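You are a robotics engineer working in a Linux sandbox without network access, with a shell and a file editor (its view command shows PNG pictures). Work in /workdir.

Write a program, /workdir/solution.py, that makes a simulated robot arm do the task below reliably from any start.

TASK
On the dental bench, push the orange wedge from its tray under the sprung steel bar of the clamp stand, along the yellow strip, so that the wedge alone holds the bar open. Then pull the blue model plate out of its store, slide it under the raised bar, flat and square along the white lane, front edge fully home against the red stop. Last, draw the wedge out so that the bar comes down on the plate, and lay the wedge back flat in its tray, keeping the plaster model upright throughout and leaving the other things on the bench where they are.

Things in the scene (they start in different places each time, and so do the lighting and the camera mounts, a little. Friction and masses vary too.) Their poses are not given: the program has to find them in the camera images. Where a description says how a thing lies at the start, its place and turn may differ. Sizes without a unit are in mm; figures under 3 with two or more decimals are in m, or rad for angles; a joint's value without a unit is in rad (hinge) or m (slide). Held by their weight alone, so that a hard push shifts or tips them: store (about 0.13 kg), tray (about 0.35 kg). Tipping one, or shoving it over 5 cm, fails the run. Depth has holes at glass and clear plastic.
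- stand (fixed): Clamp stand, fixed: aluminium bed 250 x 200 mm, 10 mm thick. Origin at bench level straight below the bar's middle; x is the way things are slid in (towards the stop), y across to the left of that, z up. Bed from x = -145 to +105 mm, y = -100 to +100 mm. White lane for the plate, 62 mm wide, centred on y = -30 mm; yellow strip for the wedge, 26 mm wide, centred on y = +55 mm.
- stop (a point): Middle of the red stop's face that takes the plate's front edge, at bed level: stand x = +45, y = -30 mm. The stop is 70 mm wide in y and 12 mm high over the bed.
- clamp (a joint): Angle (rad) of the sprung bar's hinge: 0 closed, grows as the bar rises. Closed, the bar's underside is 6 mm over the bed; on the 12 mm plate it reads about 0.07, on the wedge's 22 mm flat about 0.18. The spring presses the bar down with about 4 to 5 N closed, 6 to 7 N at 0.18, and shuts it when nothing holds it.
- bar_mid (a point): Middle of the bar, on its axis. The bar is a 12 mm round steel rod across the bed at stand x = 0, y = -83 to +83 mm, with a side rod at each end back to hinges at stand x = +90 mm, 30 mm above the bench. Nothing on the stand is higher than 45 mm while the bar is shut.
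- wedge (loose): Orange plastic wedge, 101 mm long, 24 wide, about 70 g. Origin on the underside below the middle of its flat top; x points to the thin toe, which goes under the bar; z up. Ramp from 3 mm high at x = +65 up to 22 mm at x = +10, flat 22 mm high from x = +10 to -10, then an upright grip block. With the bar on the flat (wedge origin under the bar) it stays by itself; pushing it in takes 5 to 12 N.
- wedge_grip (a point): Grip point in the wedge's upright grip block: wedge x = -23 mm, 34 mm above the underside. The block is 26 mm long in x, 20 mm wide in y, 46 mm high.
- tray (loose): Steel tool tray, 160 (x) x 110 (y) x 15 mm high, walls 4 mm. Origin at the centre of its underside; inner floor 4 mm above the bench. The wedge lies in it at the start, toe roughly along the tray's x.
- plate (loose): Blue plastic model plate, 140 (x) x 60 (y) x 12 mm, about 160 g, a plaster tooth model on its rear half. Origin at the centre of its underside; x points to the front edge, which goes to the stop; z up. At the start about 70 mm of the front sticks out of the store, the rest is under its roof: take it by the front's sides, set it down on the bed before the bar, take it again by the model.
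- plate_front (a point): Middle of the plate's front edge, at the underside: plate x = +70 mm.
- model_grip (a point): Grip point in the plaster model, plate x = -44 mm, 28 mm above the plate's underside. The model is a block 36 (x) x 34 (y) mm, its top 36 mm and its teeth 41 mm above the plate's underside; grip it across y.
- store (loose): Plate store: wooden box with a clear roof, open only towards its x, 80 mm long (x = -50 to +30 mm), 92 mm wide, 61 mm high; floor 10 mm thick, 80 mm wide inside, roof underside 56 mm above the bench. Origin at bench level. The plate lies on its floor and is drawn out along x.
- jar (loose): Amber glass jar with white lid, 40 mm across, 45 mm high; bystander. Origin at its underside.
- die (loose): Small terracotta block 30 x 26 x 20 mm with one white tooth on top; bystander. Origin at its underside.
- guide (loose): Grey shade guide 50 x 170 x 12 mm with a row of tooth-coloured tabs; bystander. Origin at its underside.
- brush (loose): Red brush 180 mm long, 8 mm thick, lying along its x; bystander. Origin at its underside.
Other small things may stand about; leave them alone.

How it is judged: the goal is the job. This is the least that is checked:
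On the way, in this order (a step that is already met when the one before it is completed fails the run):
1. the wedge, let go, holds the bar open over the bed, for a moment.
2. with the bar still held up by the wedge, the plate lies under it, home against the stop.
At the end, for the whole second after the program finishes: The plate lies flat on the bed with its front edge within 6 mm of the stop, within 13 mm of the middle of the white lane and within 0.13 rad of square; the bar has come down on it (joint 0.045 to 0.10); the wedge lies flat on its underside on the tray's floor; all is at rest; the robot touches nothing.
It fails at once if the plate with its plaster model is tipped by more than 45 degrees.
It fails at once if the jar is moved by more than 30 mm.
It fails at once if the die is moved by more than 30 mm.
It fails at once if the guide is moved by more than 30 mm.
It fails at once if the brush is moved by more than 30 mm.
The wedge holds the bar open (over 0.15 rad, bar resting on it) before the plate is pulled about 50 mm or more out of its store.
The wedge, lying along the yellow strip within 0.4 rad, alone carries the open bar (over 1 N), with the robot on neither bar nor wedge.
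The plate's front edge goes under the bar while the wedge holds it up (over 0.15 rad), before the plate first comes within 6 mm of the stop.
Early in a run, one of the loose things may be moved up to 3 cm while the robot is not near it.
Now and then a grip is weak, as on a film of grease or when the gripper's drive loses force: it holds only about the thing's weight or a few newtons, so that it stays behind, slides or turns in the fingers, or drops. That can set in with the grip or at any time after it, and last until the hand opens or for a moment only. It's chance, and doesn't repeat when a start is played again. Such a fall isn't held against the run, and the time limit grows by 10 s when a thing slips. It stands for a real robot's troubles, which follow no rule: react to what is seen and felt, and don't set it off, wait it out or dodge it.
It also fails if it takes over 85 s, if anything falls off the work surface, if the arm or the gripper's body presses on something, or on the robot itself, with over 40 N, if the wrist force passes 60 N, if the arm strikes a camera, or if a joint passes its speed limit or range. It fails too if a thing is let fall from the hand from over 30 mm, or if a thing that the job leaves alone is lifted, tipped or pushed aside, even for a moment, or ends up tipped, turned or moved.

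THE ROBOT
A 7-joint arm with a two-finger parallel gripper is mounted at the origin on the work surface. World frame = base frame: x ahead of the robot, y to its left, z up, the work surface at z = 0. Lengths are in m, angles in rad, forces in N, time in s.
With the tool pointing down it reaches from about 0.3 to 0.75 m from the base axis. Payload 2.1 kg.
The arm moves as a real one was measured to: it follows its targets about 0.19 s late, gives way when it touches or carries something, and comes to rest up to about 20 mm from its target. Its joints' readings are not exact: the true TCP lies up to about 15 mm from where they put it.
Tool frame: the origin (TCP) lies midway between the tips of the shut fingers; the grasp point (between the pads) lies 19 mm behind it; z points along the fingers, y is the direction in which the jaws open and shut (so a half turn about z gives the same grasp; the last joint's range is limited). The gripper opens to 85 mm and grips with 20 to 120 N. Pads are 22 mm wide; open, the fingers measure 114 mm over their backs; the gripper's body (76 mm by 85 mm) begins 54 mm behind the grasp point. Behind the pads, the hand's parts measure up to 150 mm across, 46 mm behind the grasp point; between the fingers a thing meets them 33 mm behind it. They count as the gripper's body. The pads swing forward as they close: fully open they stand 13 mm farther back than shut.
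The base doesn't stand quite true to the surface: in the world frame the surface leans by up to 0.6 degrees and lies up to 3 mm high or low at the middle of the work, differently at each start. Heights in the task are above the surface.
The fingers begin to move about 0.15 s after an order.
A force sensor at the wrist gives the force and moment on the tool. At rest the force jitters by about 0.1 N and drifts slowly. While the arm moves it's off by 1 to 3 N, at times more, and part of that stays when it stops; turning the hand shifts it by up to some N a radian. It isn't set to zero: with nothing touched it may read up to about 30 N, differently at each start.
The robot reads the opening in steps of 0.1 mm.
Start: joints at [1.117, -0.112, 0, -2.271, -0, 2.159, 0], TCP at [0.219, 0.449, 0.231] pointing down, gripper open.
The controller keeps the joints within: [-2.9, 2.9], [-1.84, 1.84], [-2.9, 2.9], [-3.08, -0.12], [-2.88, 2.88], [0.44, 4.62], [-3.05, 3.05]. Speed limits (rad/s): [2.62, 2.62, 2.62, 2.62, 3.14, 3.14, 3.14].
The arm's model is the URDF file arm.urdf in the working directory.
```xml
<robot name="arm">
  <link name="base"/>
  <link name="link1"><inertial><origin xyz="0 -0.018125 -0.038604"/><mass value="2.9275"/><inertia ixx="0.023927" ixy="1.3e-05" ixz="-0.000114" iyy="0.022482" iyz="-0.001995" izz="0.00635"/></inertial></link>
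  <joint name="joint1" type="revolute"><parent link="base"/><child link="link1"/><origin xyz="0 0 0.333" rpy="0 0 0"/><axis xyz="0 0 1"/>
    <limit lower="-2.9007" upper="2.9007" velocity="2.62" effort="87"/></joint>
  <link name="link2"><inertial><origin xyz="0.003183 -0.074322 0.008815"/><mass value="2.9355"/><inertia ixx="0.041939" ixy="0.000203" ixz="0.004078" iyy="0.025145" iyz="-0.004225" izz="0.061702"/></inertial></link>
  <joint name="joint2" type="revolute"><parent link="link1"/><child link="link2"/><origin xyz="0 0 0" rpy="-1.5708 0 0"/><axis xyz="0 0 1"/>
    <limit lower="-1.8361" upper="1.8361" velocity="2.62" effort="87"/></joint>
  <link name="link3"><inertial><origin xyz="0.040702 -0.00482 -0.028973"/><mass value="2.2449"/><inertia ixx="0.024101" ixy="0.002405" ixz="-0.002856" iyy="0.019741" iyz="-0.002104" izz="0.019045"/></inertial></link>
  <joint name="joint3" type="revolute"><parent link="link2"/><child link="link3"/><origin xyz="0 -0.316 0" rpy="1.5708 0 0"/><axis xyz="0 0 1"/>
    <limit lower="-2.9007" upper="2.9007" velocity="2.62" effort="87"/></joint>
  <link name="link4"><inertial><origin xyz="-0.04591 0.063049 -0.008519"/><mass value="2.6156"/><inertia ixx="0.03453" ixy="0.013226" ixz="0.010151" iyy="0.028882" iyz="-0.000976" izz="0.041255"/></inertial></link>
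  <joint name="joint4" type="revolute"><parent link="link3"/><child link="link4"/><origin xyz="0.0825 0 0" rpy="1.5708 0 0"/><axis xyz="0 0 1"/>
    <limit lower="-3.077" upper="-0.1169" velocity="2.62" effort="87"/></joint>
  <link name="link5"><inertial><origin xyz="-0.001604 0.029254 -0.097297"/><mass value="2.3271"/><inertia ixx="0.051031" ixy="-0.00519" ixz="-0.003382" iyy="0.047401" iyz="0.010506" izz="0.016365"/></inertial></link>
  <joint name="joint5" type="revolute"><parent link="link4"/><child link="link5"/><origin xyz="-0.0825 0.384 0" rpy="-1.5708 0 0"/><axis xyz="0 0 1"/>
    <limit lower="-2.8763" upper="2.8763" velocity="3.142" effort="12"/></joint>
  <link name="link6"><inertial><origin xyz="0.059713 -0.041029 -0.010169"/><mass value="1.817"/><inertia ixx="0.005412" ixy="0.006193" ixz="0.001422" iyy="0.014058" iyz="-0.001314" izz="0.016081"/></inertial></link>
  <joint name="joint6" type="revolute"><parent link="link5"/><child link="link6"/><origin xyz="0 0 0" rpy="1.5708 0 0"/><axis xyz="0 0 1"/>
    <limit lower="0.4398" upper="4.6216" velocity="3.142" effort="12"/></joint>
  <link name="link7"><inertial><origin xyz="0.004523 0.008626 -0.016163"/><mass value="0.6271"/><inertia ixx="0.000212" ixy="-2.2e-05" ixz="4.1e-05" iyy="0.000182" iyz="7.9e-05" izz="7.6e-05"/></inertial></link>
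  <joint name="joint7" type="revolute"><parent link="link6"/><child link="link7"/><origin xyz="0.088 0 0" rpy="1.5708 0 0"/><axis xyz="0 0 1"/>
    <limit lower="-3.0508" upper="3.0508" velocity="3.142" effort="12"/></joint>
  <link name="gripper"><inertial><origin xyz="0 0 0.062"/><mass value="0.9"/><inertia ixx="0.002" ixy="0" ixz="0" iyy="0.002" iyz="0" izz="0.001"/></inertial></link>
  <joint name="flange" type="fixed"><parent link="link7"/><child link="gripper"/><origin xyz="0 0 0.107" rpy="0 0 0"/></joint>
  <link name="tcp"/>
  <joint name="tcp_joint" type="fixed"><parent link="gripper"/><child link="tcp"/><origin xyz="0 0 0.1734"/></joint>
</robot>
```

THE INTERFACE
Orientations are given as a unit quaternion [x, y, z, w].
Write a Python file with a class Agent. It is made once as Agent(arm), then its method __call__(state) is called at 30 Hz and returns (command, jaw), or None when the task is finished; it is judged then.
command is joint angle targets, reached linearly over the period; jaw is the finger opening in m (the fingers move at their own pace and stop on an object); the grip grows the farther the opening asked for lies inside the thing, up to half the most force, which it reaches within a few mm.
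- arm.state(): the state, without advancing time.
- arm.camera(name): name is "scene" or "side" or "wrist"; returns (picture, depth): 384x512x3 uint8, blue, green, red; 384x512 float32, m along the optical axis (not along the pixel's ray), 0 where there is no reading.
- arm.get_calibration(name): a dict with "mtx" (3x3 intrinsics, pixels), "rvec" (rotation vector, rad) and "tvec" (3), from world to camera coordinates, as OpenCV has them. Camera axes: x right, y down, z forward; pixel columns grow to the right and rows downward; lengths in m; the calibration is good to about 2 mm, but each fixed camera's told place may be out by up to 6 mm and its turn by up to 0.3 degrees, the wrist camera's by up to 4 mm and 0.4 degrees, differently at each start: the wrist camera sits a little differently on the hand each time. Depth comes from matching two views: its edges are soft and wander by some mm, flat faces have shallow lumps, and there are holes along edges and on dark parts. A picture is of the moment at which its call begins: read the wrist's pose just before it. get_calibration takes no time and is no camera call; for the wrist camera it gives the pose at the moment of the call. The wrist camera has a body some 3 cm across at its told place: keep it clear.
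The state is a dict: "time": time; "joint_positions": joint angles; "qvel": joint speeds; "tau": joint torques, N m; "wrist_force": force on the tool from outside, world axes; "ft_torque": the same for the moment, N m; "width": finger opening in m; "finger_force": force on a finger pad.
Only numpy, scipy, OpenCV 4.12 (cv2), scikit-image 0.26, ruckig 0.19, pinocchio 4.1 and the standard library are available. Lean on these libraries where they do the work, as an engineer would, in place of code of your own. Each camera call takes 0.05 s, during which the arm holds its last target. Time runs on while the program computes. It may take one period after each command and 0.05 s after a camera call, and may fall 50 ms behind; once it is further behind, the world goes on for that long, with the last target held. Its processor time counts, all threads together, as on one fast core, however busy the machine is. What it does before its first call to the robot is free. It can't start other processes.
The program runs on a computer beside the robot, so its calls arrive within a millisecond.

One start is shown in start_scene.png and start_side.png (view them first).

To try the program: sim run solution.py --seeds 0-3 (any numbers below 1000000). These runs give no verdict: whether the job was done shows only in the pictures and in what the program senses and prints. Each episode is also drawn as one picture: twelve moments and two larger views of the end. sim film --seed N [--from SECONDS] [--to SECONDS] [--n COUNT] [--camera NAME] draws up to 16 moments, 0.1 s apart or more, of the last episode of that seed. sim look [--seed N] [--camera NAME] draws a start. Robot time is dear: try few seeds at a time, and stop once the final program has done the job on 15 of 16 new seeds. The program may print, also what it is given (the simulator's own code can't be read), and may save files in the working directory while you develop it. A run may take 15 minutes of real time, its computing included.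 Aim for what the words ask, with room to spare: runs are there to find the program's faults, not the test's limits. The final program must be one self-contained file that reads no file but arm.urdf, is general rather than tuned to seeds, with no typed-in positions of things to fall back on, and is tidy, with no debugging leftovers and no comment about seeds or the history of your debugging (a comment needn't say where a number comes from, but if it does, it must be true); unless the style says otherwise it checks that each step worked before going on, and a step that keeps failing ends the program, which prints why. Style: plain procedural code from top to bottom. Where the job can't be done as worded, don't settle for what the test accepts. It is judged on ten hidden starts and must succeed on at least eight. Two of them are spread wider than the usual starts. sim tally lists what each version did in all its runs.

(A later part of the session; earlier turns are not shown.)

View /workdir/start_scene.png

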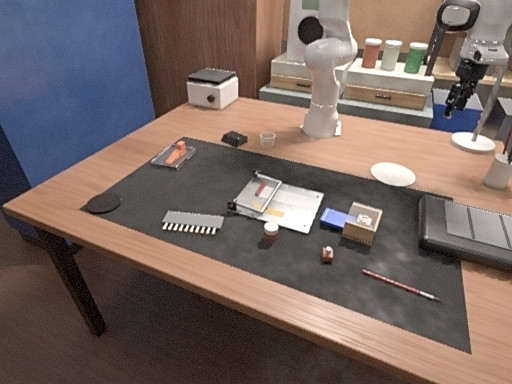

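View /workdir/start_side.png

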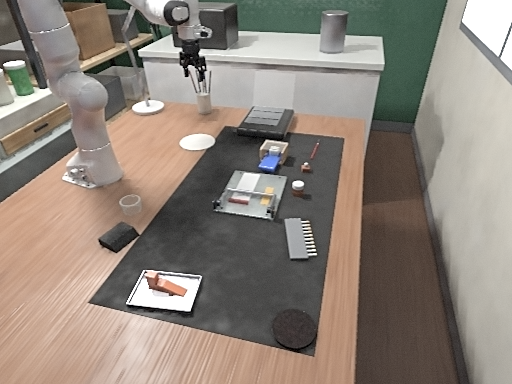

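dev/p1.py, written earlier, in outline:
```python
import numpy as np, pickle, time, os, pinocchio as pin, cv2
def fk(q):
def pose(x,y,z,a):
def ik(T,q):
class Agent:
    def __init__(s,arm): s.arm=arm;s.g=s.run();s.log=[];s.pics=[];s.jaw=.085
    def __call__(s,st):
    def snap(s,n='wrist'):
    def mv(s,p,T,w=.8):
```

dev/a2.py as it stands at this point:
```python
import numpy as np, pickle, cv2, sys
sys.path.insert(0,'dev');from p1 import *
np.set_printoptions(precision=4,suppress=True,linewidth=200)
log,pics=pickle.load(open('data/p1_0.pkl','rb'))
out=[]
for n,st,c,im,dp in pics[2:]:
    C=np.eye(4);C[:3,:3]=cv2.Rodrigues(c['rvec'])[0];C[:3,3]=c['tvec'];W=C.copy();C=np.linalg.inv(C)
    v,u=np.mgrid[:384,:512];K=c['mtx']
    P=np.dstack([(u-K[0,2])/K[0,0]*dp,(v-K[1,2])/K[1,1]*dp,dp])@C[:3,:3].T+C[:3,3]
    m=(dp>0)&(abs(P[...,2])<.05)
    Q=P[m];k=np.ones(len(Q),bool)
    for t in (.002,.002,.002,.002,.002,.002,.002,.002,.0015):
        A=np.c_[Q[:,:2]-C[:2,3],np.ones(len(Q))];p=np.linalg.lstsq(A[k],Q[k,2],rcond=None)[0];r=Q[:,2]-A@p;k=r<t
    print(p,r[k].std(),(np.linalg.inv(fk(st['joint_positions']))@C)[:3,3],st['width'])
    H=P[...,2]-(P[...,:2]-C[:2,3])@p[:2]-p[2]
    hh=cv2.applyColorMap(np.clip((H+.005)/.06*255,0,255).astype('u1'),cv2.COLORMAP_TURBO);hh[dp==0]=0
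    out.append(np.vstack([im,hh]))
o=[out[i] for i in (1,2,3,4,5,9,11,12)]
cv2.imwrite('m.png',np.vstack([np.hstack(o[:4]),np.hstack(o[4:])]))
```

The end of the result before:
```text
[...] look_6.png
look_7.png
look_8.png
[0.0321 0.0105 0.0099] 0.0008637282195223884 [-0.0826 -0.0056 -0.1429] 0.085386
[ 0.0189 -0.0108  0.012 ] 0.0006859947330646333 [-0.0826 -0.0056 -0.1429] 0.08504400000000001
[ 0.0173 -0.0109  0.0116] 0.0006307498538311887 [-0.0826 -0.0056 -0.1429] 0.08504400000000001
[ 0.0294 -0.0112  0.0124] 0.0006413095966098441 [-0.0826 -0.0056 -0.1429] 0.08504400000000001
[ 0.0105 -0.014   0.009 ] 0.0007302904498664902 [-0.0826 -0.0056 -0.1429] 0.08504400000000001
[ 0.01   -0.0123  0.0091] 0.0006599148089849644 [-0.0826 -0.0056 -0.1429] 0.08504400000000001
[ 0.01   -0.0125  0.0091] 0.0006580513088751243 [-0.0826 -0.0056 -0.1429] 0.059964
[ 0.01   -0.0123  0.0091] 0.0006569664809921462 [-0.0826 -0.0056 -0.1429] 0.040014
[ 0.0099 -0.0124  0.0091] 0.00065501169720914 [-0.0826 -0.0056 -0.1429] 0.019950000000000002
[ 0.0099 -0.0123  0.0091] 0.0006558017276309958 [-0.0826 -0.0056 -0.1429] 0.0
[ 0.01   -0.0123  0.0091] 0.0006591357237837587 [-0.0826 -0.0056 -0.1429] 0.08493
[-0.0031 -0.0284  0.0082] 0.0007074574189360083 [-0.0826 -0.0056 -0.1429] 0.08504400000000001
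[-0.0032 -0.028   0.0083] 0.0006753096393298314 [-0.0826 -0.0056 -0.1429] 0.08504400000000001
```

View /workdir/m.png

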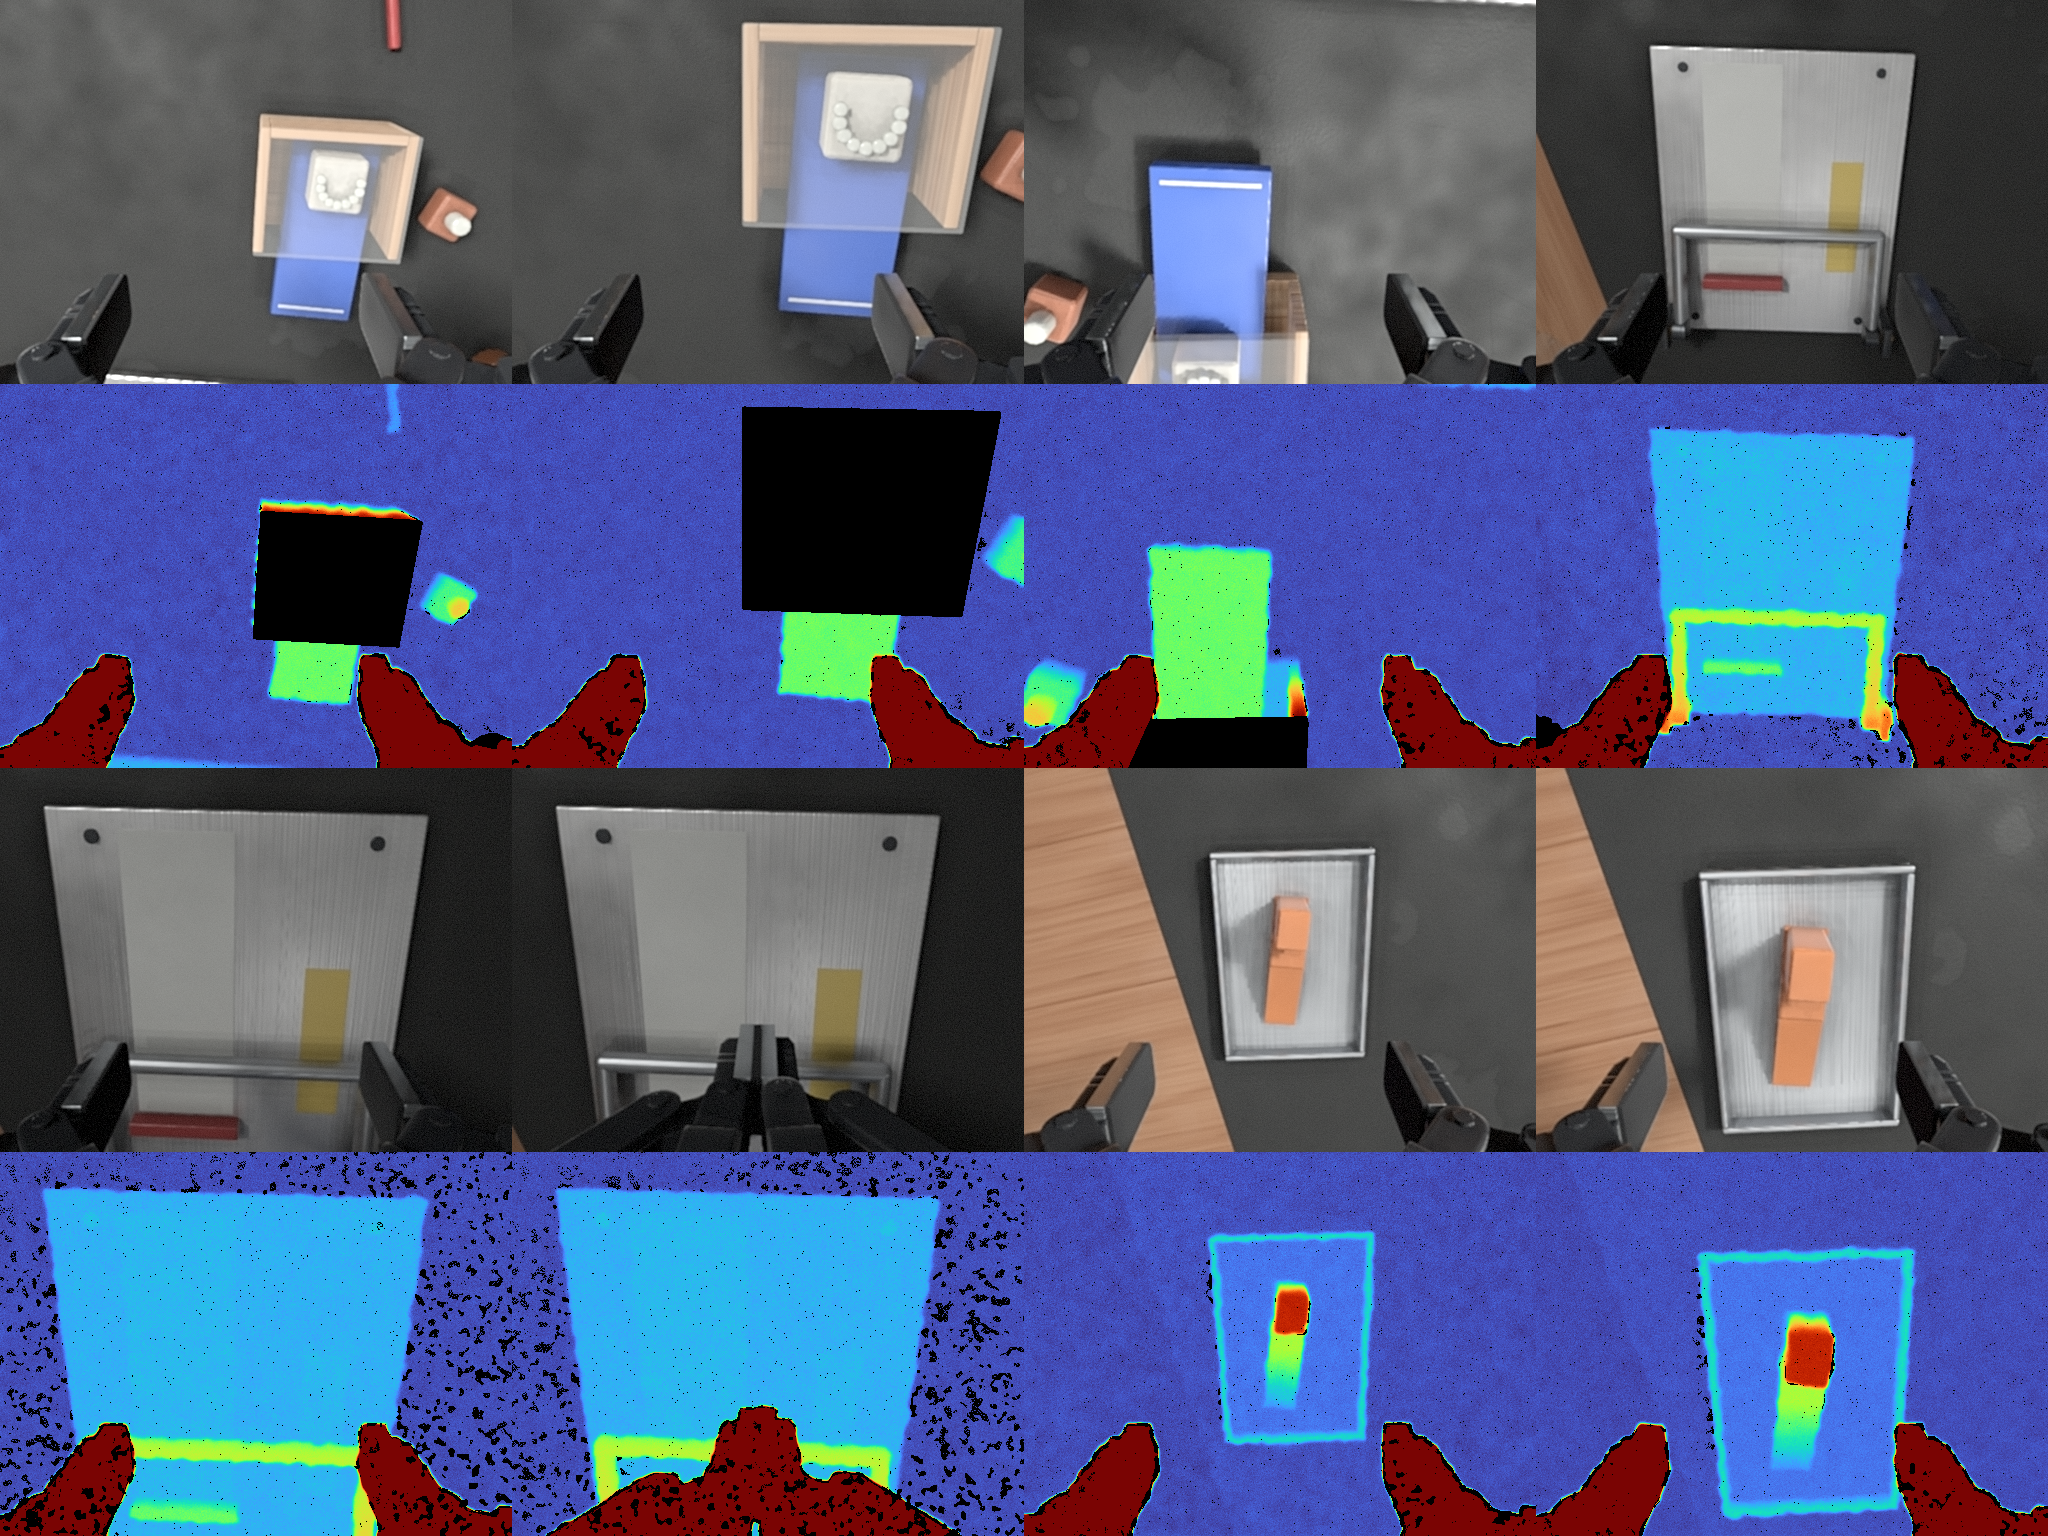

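```bash
cd /workdir; cat > dev/plot.py <<'E'
import numpy as np,cv2
COL=[(0,0,220),(0,150,0),(220,0,0),(0,160,200),(180,0,180),(160,160,0),(0,0,0)]
def plot(t,panels,fn='m.png',W=1800,H=230):
    out=[]
    for name,Y in panels:
        Y=np.asarray(Y,float).reshape(len(t),-1);im=np.full((H,W,3),255,'u1');lo,hi=np.nanmin(Y),np.nanmax(Y)+1e-9
        X=60+(t-t[0])/(t[-1]-t[0])*(W-70);fy=lambda y:H-15-(y-lo)/(hi-lo)*(H-30)
        st=10**np.floor(np.log10((hi-lo)/2));st*=1 if (hi-lo)/st<10 else 2
        for y in np.arange(np.ceil(lo/st)*st,hi,st):
            cv2.line(im,(60,int(fy(y))),(W,int(fy(y))),(220,)*3);cv2.putText(im,'%.4g'%round(y,6),(2,int(fy(y))+4),0,.4,(0,0,0))
        for x in np.arange(np.ceil(t[0]),t[-1],1 if t[-1]-t[0]<45 else 2):
            u=int(np.interp(x,t,X));cv2.line(im,(u,0),(u,H),(220,)*3);cv2.putText(im,'%d'%x,(u,H-2),0,.4,(0,0,0))
        for k in range(Y.shape[1]):cv2.polylines(im,[(np.c_[X,fy(Y[:,k])]*8).astype('i4')],False,COL[k%7],1,cv2.LINE_AA,3)
        cv2.putText(im,name,(70,14),0,.5,(0,0,0));out.append(im)
    cv2.imwrite(fn,np.vstack(out))
E
cat > dev/a3.py <<'E'
import sys;sys.path.insert(0,'dev');from p1 import *;from plot import plot
np.set_printoptions(precision=4,suppress=True,linewidth=200)
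log,pics=pickle.load(open('data/p1_0.pkl','rb'))
t=np.array([l[0]['time'] for l in log]);q=np.array([l[0]['joint_positions'] for l in log]);c=np.array([l[1] for l in log])
cd=np.array([np.interp(t-.19-1/60,t,c[:,j]) for j in range(7)]).T
p=np.array([fk(x)[:3,3] for x in q]);pc=np.array([fk(x)[:3,3] for x in cd])
F=np.array([l[0]['wrist_force'] for l in log])
k=t>23
plot(t,[('qerr mrad',np.clip((q-cd)*1e3,-40,40)),('perr',(p-pc)*1e3),('qd',[l[0]['qvel'] for l in log]),('F',F-F[0]),('w',[[l[0]['width'],l[2]] for l in log]),('ff',[l[0]['finger_force'] for l in log])])
plot(t[k],[(n,np.c_[p[k,i],pc[k,i]]*1e3) for i,n in enumerate('xyz')]+[('qerr',(q-cd)[k]*1e3)],'m2.png')
E
python3 dev/a3.py
```

View /workdir/m.png

View /workdir/m2.png

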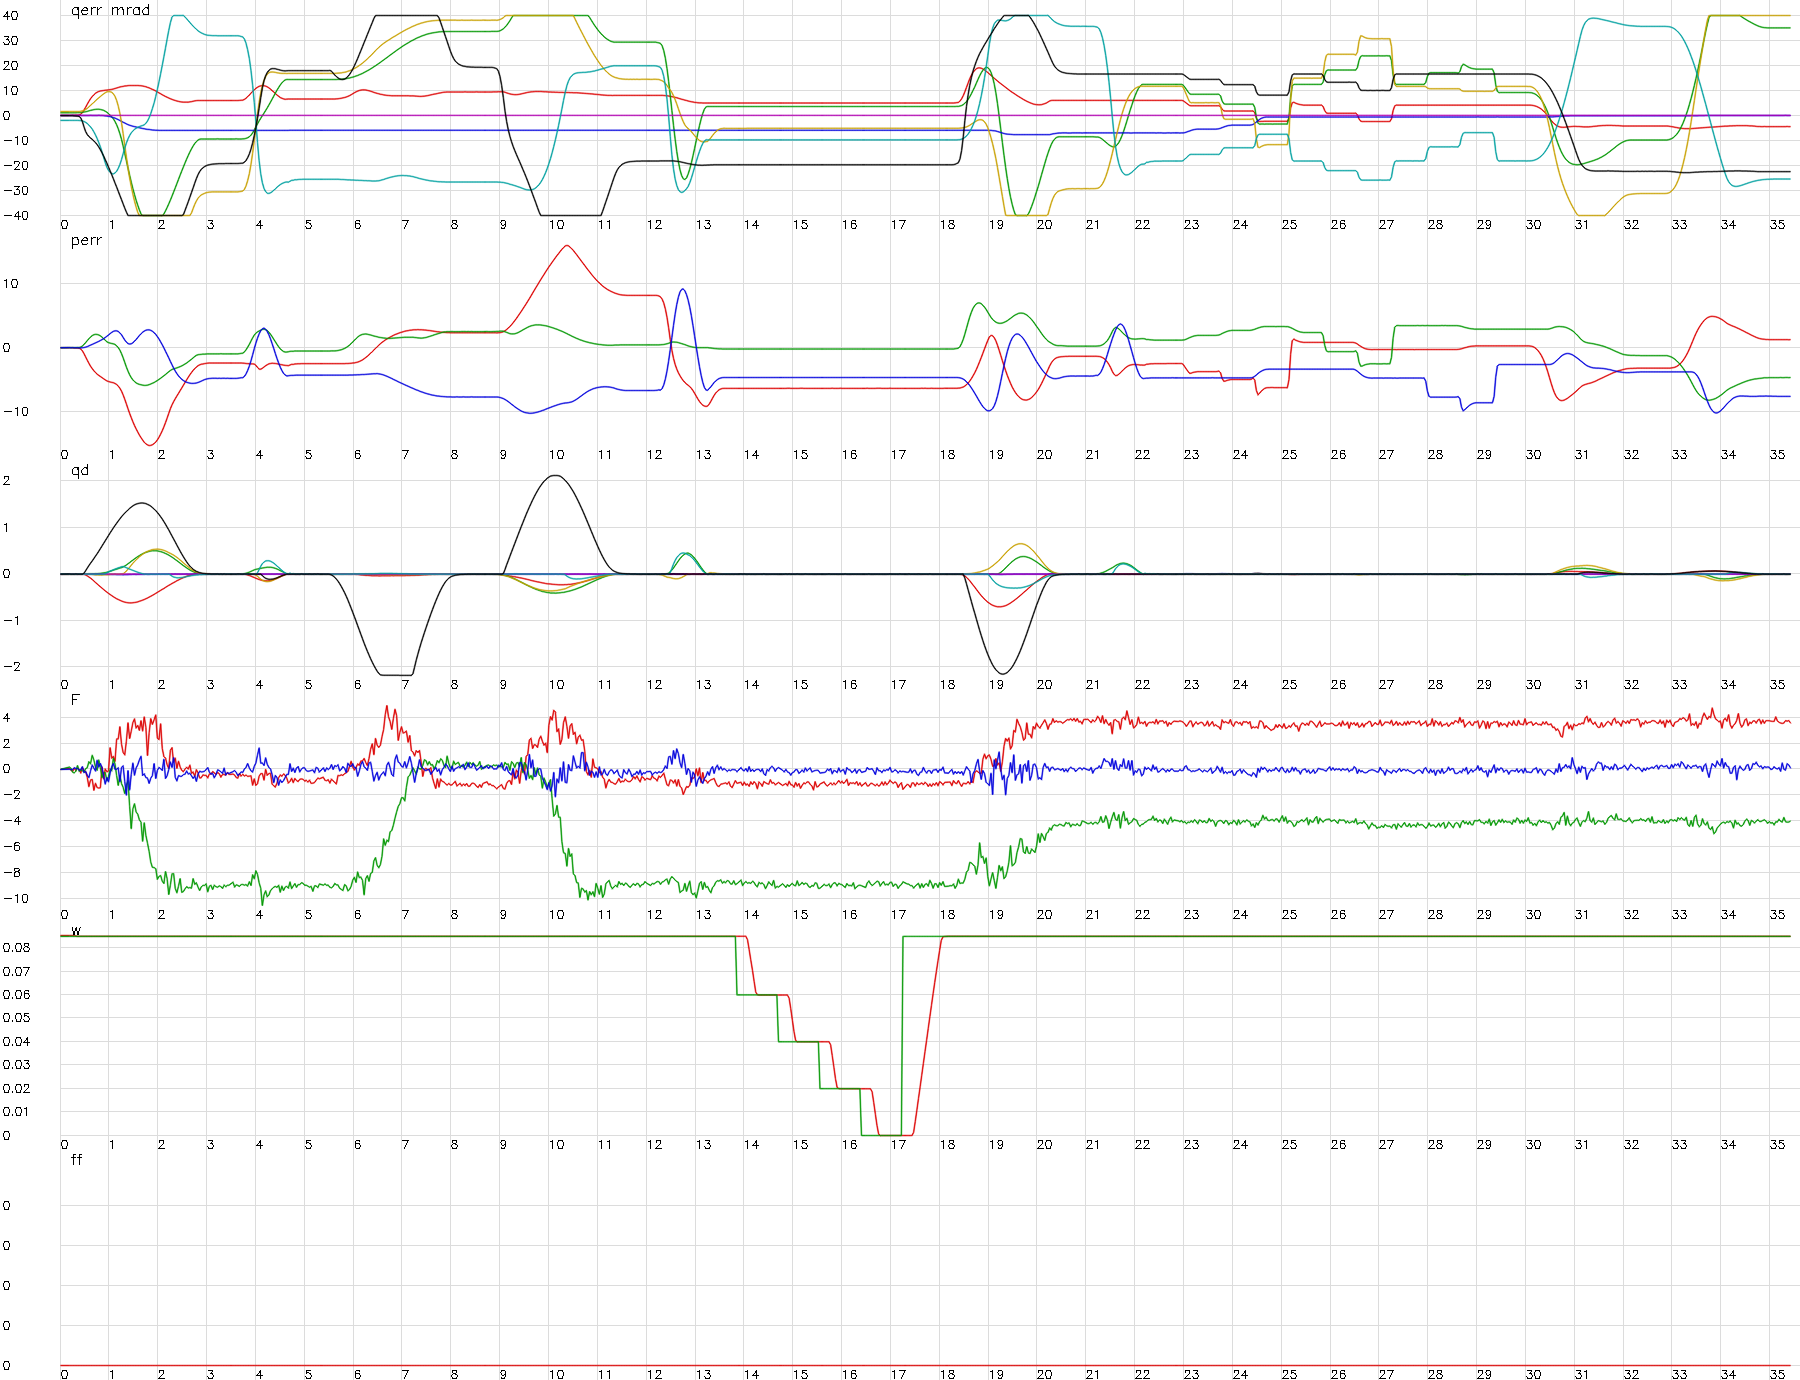

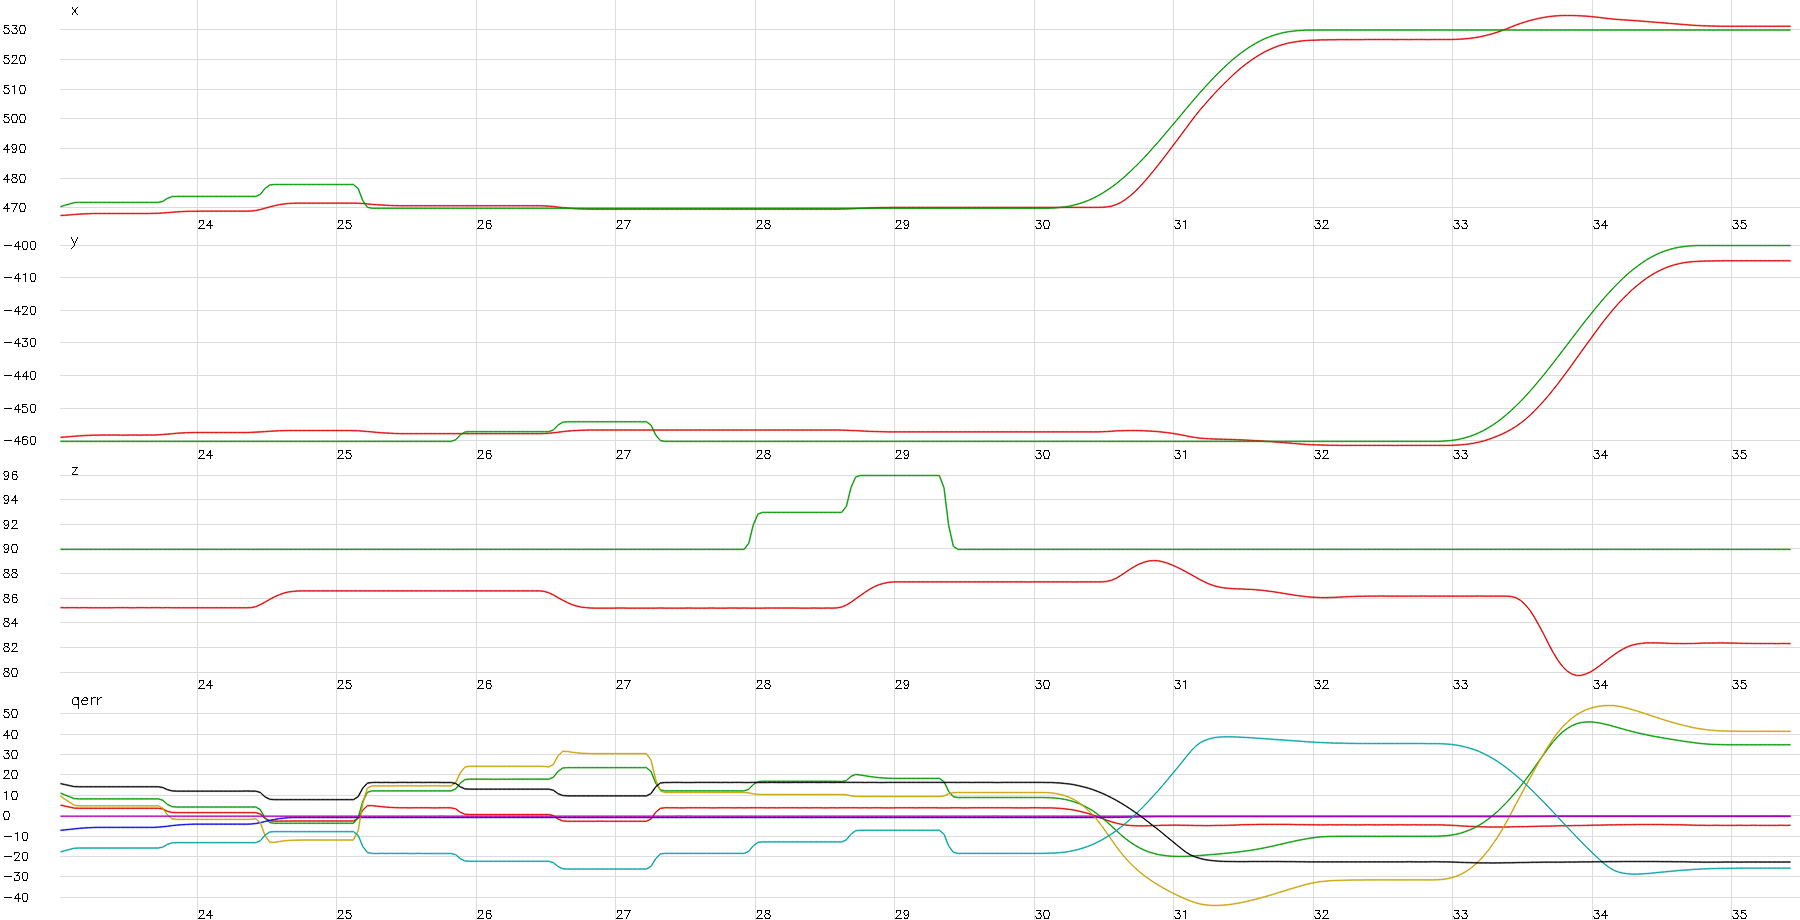

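```bash
cd /workdir; cat > dev/a4.py <<'E'
import sys;sys.path.insert(0,'dev');from p1 import *;from plot import plot
np.set_printoptions(precision=3,suppress=True,linewidth=200)
log,pics=pickle.load(open('data/p1_0.pkl','rb'))
t=np.array([l[0]['time'] for l in log]);q=np.array([l[0]['joint_positions'] for l in log]);c=np.array([l[1] for l in log])
v=np.array([l[0]['qvel'] for l in log]);tau=np.array([l[0]['tau'] for l in log])
g=np.array([pin.computeGeneralizedGravity(M,D,x).copy() for x in q])
a=np.gradient(v,t,axis=0)
inv=np.array([pin.rnea(M,D,*x).copy() for x in zip(q,v,a)])
Js=np.array([pin.computeFrameJacobian(M,D,x,F,pin.LOCAL_WORLD_ALIGNED).copy() for x in q])
print(np.diff(t)[:10])
plot(t,[('tau-g %d'%j,np.c_[(tau-g)[:,j],(inv-g)[:,j],v[:,j]]) for j in range(7)],H=190)
for off in (0,.1734):
  for dl in (0,.02,.04,.06,.08,.1):
    cd=np.array([np.interp(t-dl-1/30,t,c[:,j]) for j in range(7)]).T;e=cd-q
    rows=[];y=[]
    for i in range(len(t)):
        J=Js[i].copy();r=-fk(q[i])[:3,2]*off;J[:3]+=np.cross(J[3:].T,r).T
        A=J[:3].T@J[:3];B=J[3:].T@J[3:]
        rows.append(np.c_[np.diag(e[i]),A@e[i],B@e[i],-np.diag(v[i]),-A@v[i],-B@v[i],np.eye(7)]);y.append(tau[i]-g[i])
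    R=np.vstack(rows);y=np.concatenate(y);x=np.linalg.lstsq(R,y,rcond=None)[0]
    print(off,dl,(R@x-y).std(),x)
E
python3 dev/a4.py
```

View /workdir/m.png

```text
[0.183 0.033 0.033 0.033 0.033 0.033 0.033 0.033 0.033 0.033]
0 0 0.23679782980051134 [  47.464   40.912   15.605   23.529 6396.043   26.439    9.833  190.417    4.242    9.31     8.537  -21.852    6.911   -7.613    3.792    1.695   26.817    0.929   -0.197   -0.488    0.063    0.197
    0.118    0.043   -0.002]
0 0.02 0.20654668569053458 [  55.981   43.359   17.555   24.505 6117.494   26.937   12.007  210.535    4.89     9.797    8.61   -23.118    6.849   -6.901    3.556    1.907   26.69     0.962   -0.172   -0.388    0.048    0.146
    0.112    0.02    -0.007]
0 0.04 0.18183355606079818 [  65.293   45.78    19.625   25.105 5738.924   27.32    14.038  230.417    5.429   10.047    8.588  -25.692    6.63    -5.951    3.253    2.01    25.853    0.95    -0.145   -0.291    0.031    0.094
    0.104   -0.001   -0.011]
0 0.06 0.17073152554490925 [  73.687   48.067   21.57    25.265 5295.462   27.672   15.41   248.138    5.701    9.789    8.421  -29.306    6.247   -4.894    2.886    1.936   24.026    0.877   -0.121   -0.205    0.014    0.049
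    0.095   -0.017   -0.014]
0 0.08 0.17786686093656873 [  80.014   50.09    23.127   25.039 4826.235   27.996   15.95   262.054    5.711    8.953    8.081  -33.902    5.728   -3.669    2.461    1.7     21.136    0.76    -0.105   -0.138   -0.002    0.014
    0.087   -0.027   -0.015]
0 0.1 0.20141656191599056 [  84.054   51.758   24.289   24.51  4336.639   28.257   15.75   271.59     5.545    7.643    7.571  -39.417    5.116   -2.304    1.986    1.364   17.365    0.624   -0.096   -0.091   -0.016   -0.01
    0.079   -0.032   -0.014]
0.1734 0 0.22204657354508475 [  29.201   28.722   18.393   24.762 2767.399   25.37     6.447  251.772    8.032    6.202    6.853   -3.781    6.879   -2.561    3.379    0.996   36.595    1.711   -0.233   -0.459    0.099    0.202
    0.047    0.08     0.001]
0.1734 0.02 0.17748761084396014 [  33.198   29.055   22.171   25.576 2498.304   25.463    7.512  290.032    9.964    6.297    6.833   -2.929    6.758   -2.517    3.071    1.071   38.14     1.905   -0.22    -0.322    0.082    0.119
    0.04     0.047   -0.003]
0.1734 0.04 0.1290903758701204 [  37.544   29.264   26.76    25.936 2138.475   25.394    8.32   331.804   11.915    6.254    6.802   -3.863    6.478   -2.278    2.697    1.062   38.856    2.025   -0.207   -0.176    0.059    0.026
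    0.032    0.014   -0.007]
0.1734 0.06 0.08761310227504451 [  41.177   29.628   31.673   25.736 1720.649   25.382    8.596  372.706   13.423    5.911    6.776   -6.813    6.024   -1.828    2.283    0.943   37.961    2.001   -0.198   -0.035    0.032   -0.063
    0.023   -0.014   -0.009]
0.1734 0.08 0.07948724561401523 [  43.548   30.342   36.238   25.031 1289.035   25.523    8.348  407.961   14.279    5.25     6.746  -12.001    5.428   -1.177    1.845    0.747   34.983    1.833   -0.194    0.085    0.005   -0.137
    0.016   -0.035   -0.009]
0.1734 0.1 0.1151627581840638 [ 44.734  31.429  40.225  23.927 862.037  25.798   7.715 435.015  14.52    4.358   6.681 -19.377   4.737  -0.359   1.388   0.519  30.04    1.566  -0.195   0.179  -0.021  -0.193   0.01   -0.047
  -0.008]
```

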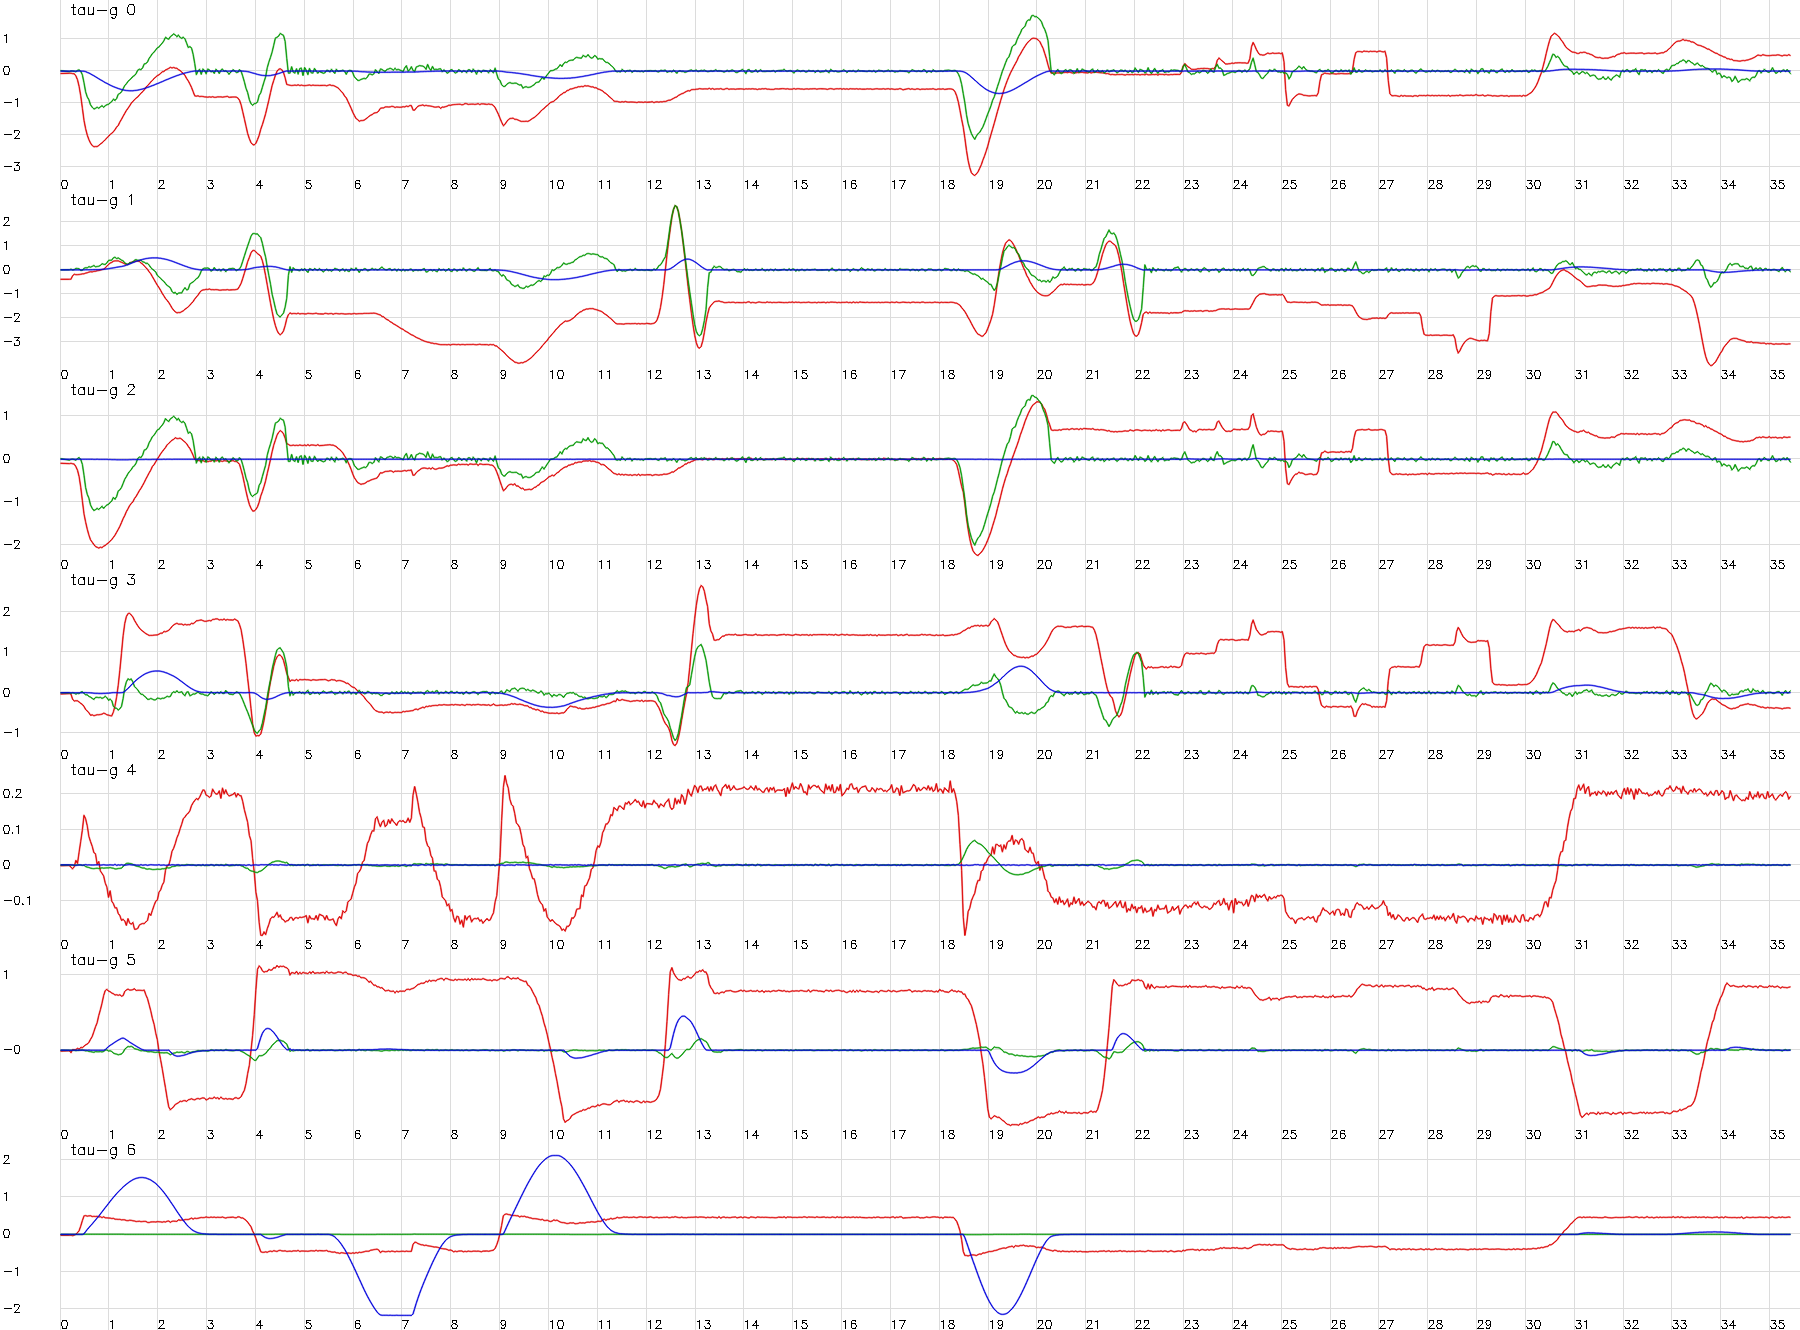

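```bash
cd /workdir; cat > dev/armsim.py <<'E'
import numpy as np,pinocchio as pin
M=pin.buildModelFromUrdf('arm.urdf');D=M.createData();G=M.getFrameId('gripper');F=M.getFrameId('tcp')
KQ=np.array([40,30,50,25,35,25,10.]);DQ=np.array([4,6,5,5,3,2,1.]);KX=np.array([400]*3+[15.]*3);DX=np.array([37]*3+[2.]*3)
def KD(q):
    J=pin.computeFrameJacobian(M,D,q,G,pin.LOCAL_WORLD_ALIGNED);return np.diag(KQ)+J.T*KX@J,np.diag(DQ)+J.T*DX@J
class Sim:
    def __init__(s,q,fr=(.6,1.2,.65,.95,.6,.75,.45),load=4.,delay=.07,arm=.1):
        s.q=q.copy();s.v=np.zeros(7);s.t=0;s.T=[-1,0];s.C=[q.copy()]*2;s.fr=np.array(fr);s.load=load;s.delay=delay;s.arm=arm;s.f=np.zeros(7);s.ext=np.zeros(3)
    def step(s,c,dur=1/30):
        s.T.append(s.t+1/30);s.C.append(c.copy());n=int(round(dur*240));h=dur/n
        if dur>.04:s.T.append(s.t+dur);s.C.append(c.copy())
        T=np.array(s.T[-12:]);C=np.array(s.C[-12:])
        for _ in range(n):
            s.t+=h;cd=np.array([np.interp(s.t-s.delay,T,C[:,j]) for j in range(7)])
            K,Dm=KD(s.q);J=pin.computeFrameJacobian(M,D,s.q,F,pin.LOCAL_WORLD_ALIGNED)
            m=pin.crba(M,D,s.q).copy();m=np.triu(m)+np.triu(m,1).T+np.eye(7)*s.arm
            tau=K@(cd-s.q)+J[:3].T@(s.ext+[0,0,-s.load*0])+s.load*np.array([0,.45,0,-.15,0,0,0])
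            A=np.linalg.inv(m+h*Dm);v=A@(m@s.v+h*(tau+s.f))
            for it in range(6):
                for j in range(7):
                    f=np.clip(s.f[j]-v[j]/(h*A[j,j]),-s.fr[j],s.fr[j]);v+=A[:,j]*h*(f-s.f[j]);s.f[j]=f
            s.v=v;s.q=s.q+h*v
E
cat > dev/a5.py <<'E'
import sys;sys.path.insert(0,'dev');from p1 import *;from plot import plot;from armsim import Sim,KD
np.set_printoptions(precision=3,suppress=True,linewidth=200)
log,pics=pickle.load(open('data/p1_0.pkl','rb'))
t=np.array([l[0]['time'] for l in log]);q=np.array([l[0]['joint_positions'] for l in log]);c=np.array([l[1] for l in log])
v=np.array([l[0]['qvel'] for l in log]);tau=np.array([l[0]['tau'] for l in log])
g=np.array([pin.computeGeneralizedGravity(M,D,x).copy() for x in q])
kd=[KD(x) for x in q]
for dl in (.05,.06,.08,.07):
    cd=np.array([np.interp(t-dl-1/30,t,c[:,j]) for j in range(7)]).T;e=cd-q
    u=np.array([k[0]@a-k[1]@b for k,a,b in zip(kd,e,v)]);r=tau-g-u;print(dl,r.std(0),r.mean(0))
S=Sim(q[0],load=3.5);Q=[q[0]]
for i in range(len(t)-1):S.step(c[i],t[i+1]-t[i]);Q.append(S.q.copy())
Q=np.array(Q)
plot(t,[('j %d'%j,np.clip(np.c_[(q-cd)[:,j],(Q-cd)[:,j]]*1e3,-80,80)) for j in range(7)],H=190)
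E
python3 dev/a5.py
```

View /workdir/m.png

```text
0.05 [0.778 0.33  0.468 0.28  0.179 0.028 0.462] [ 0.048  0.018  0.098 -0.15  -0.001 -0.042 -0.024]
0.06 [0.513 0.229 0.265 0.188 0.116 0.018 0.298] [-0.037  0.032  0.032 -0.145 -0.    -0.04  -0.02 ]
0.08 [0.109 0.084 0.211 0.06  0.064 0.016 0.163] [-0.209  0.06  -0.1   -0.138 -0.    -0.036 -0.011]
0.07 [0.257 0.136 0.109 0.102 0.064 0.012 0.163] [-0.123  0.046 -0.034 -0.141 -0.    -0.038 -0.015]
```

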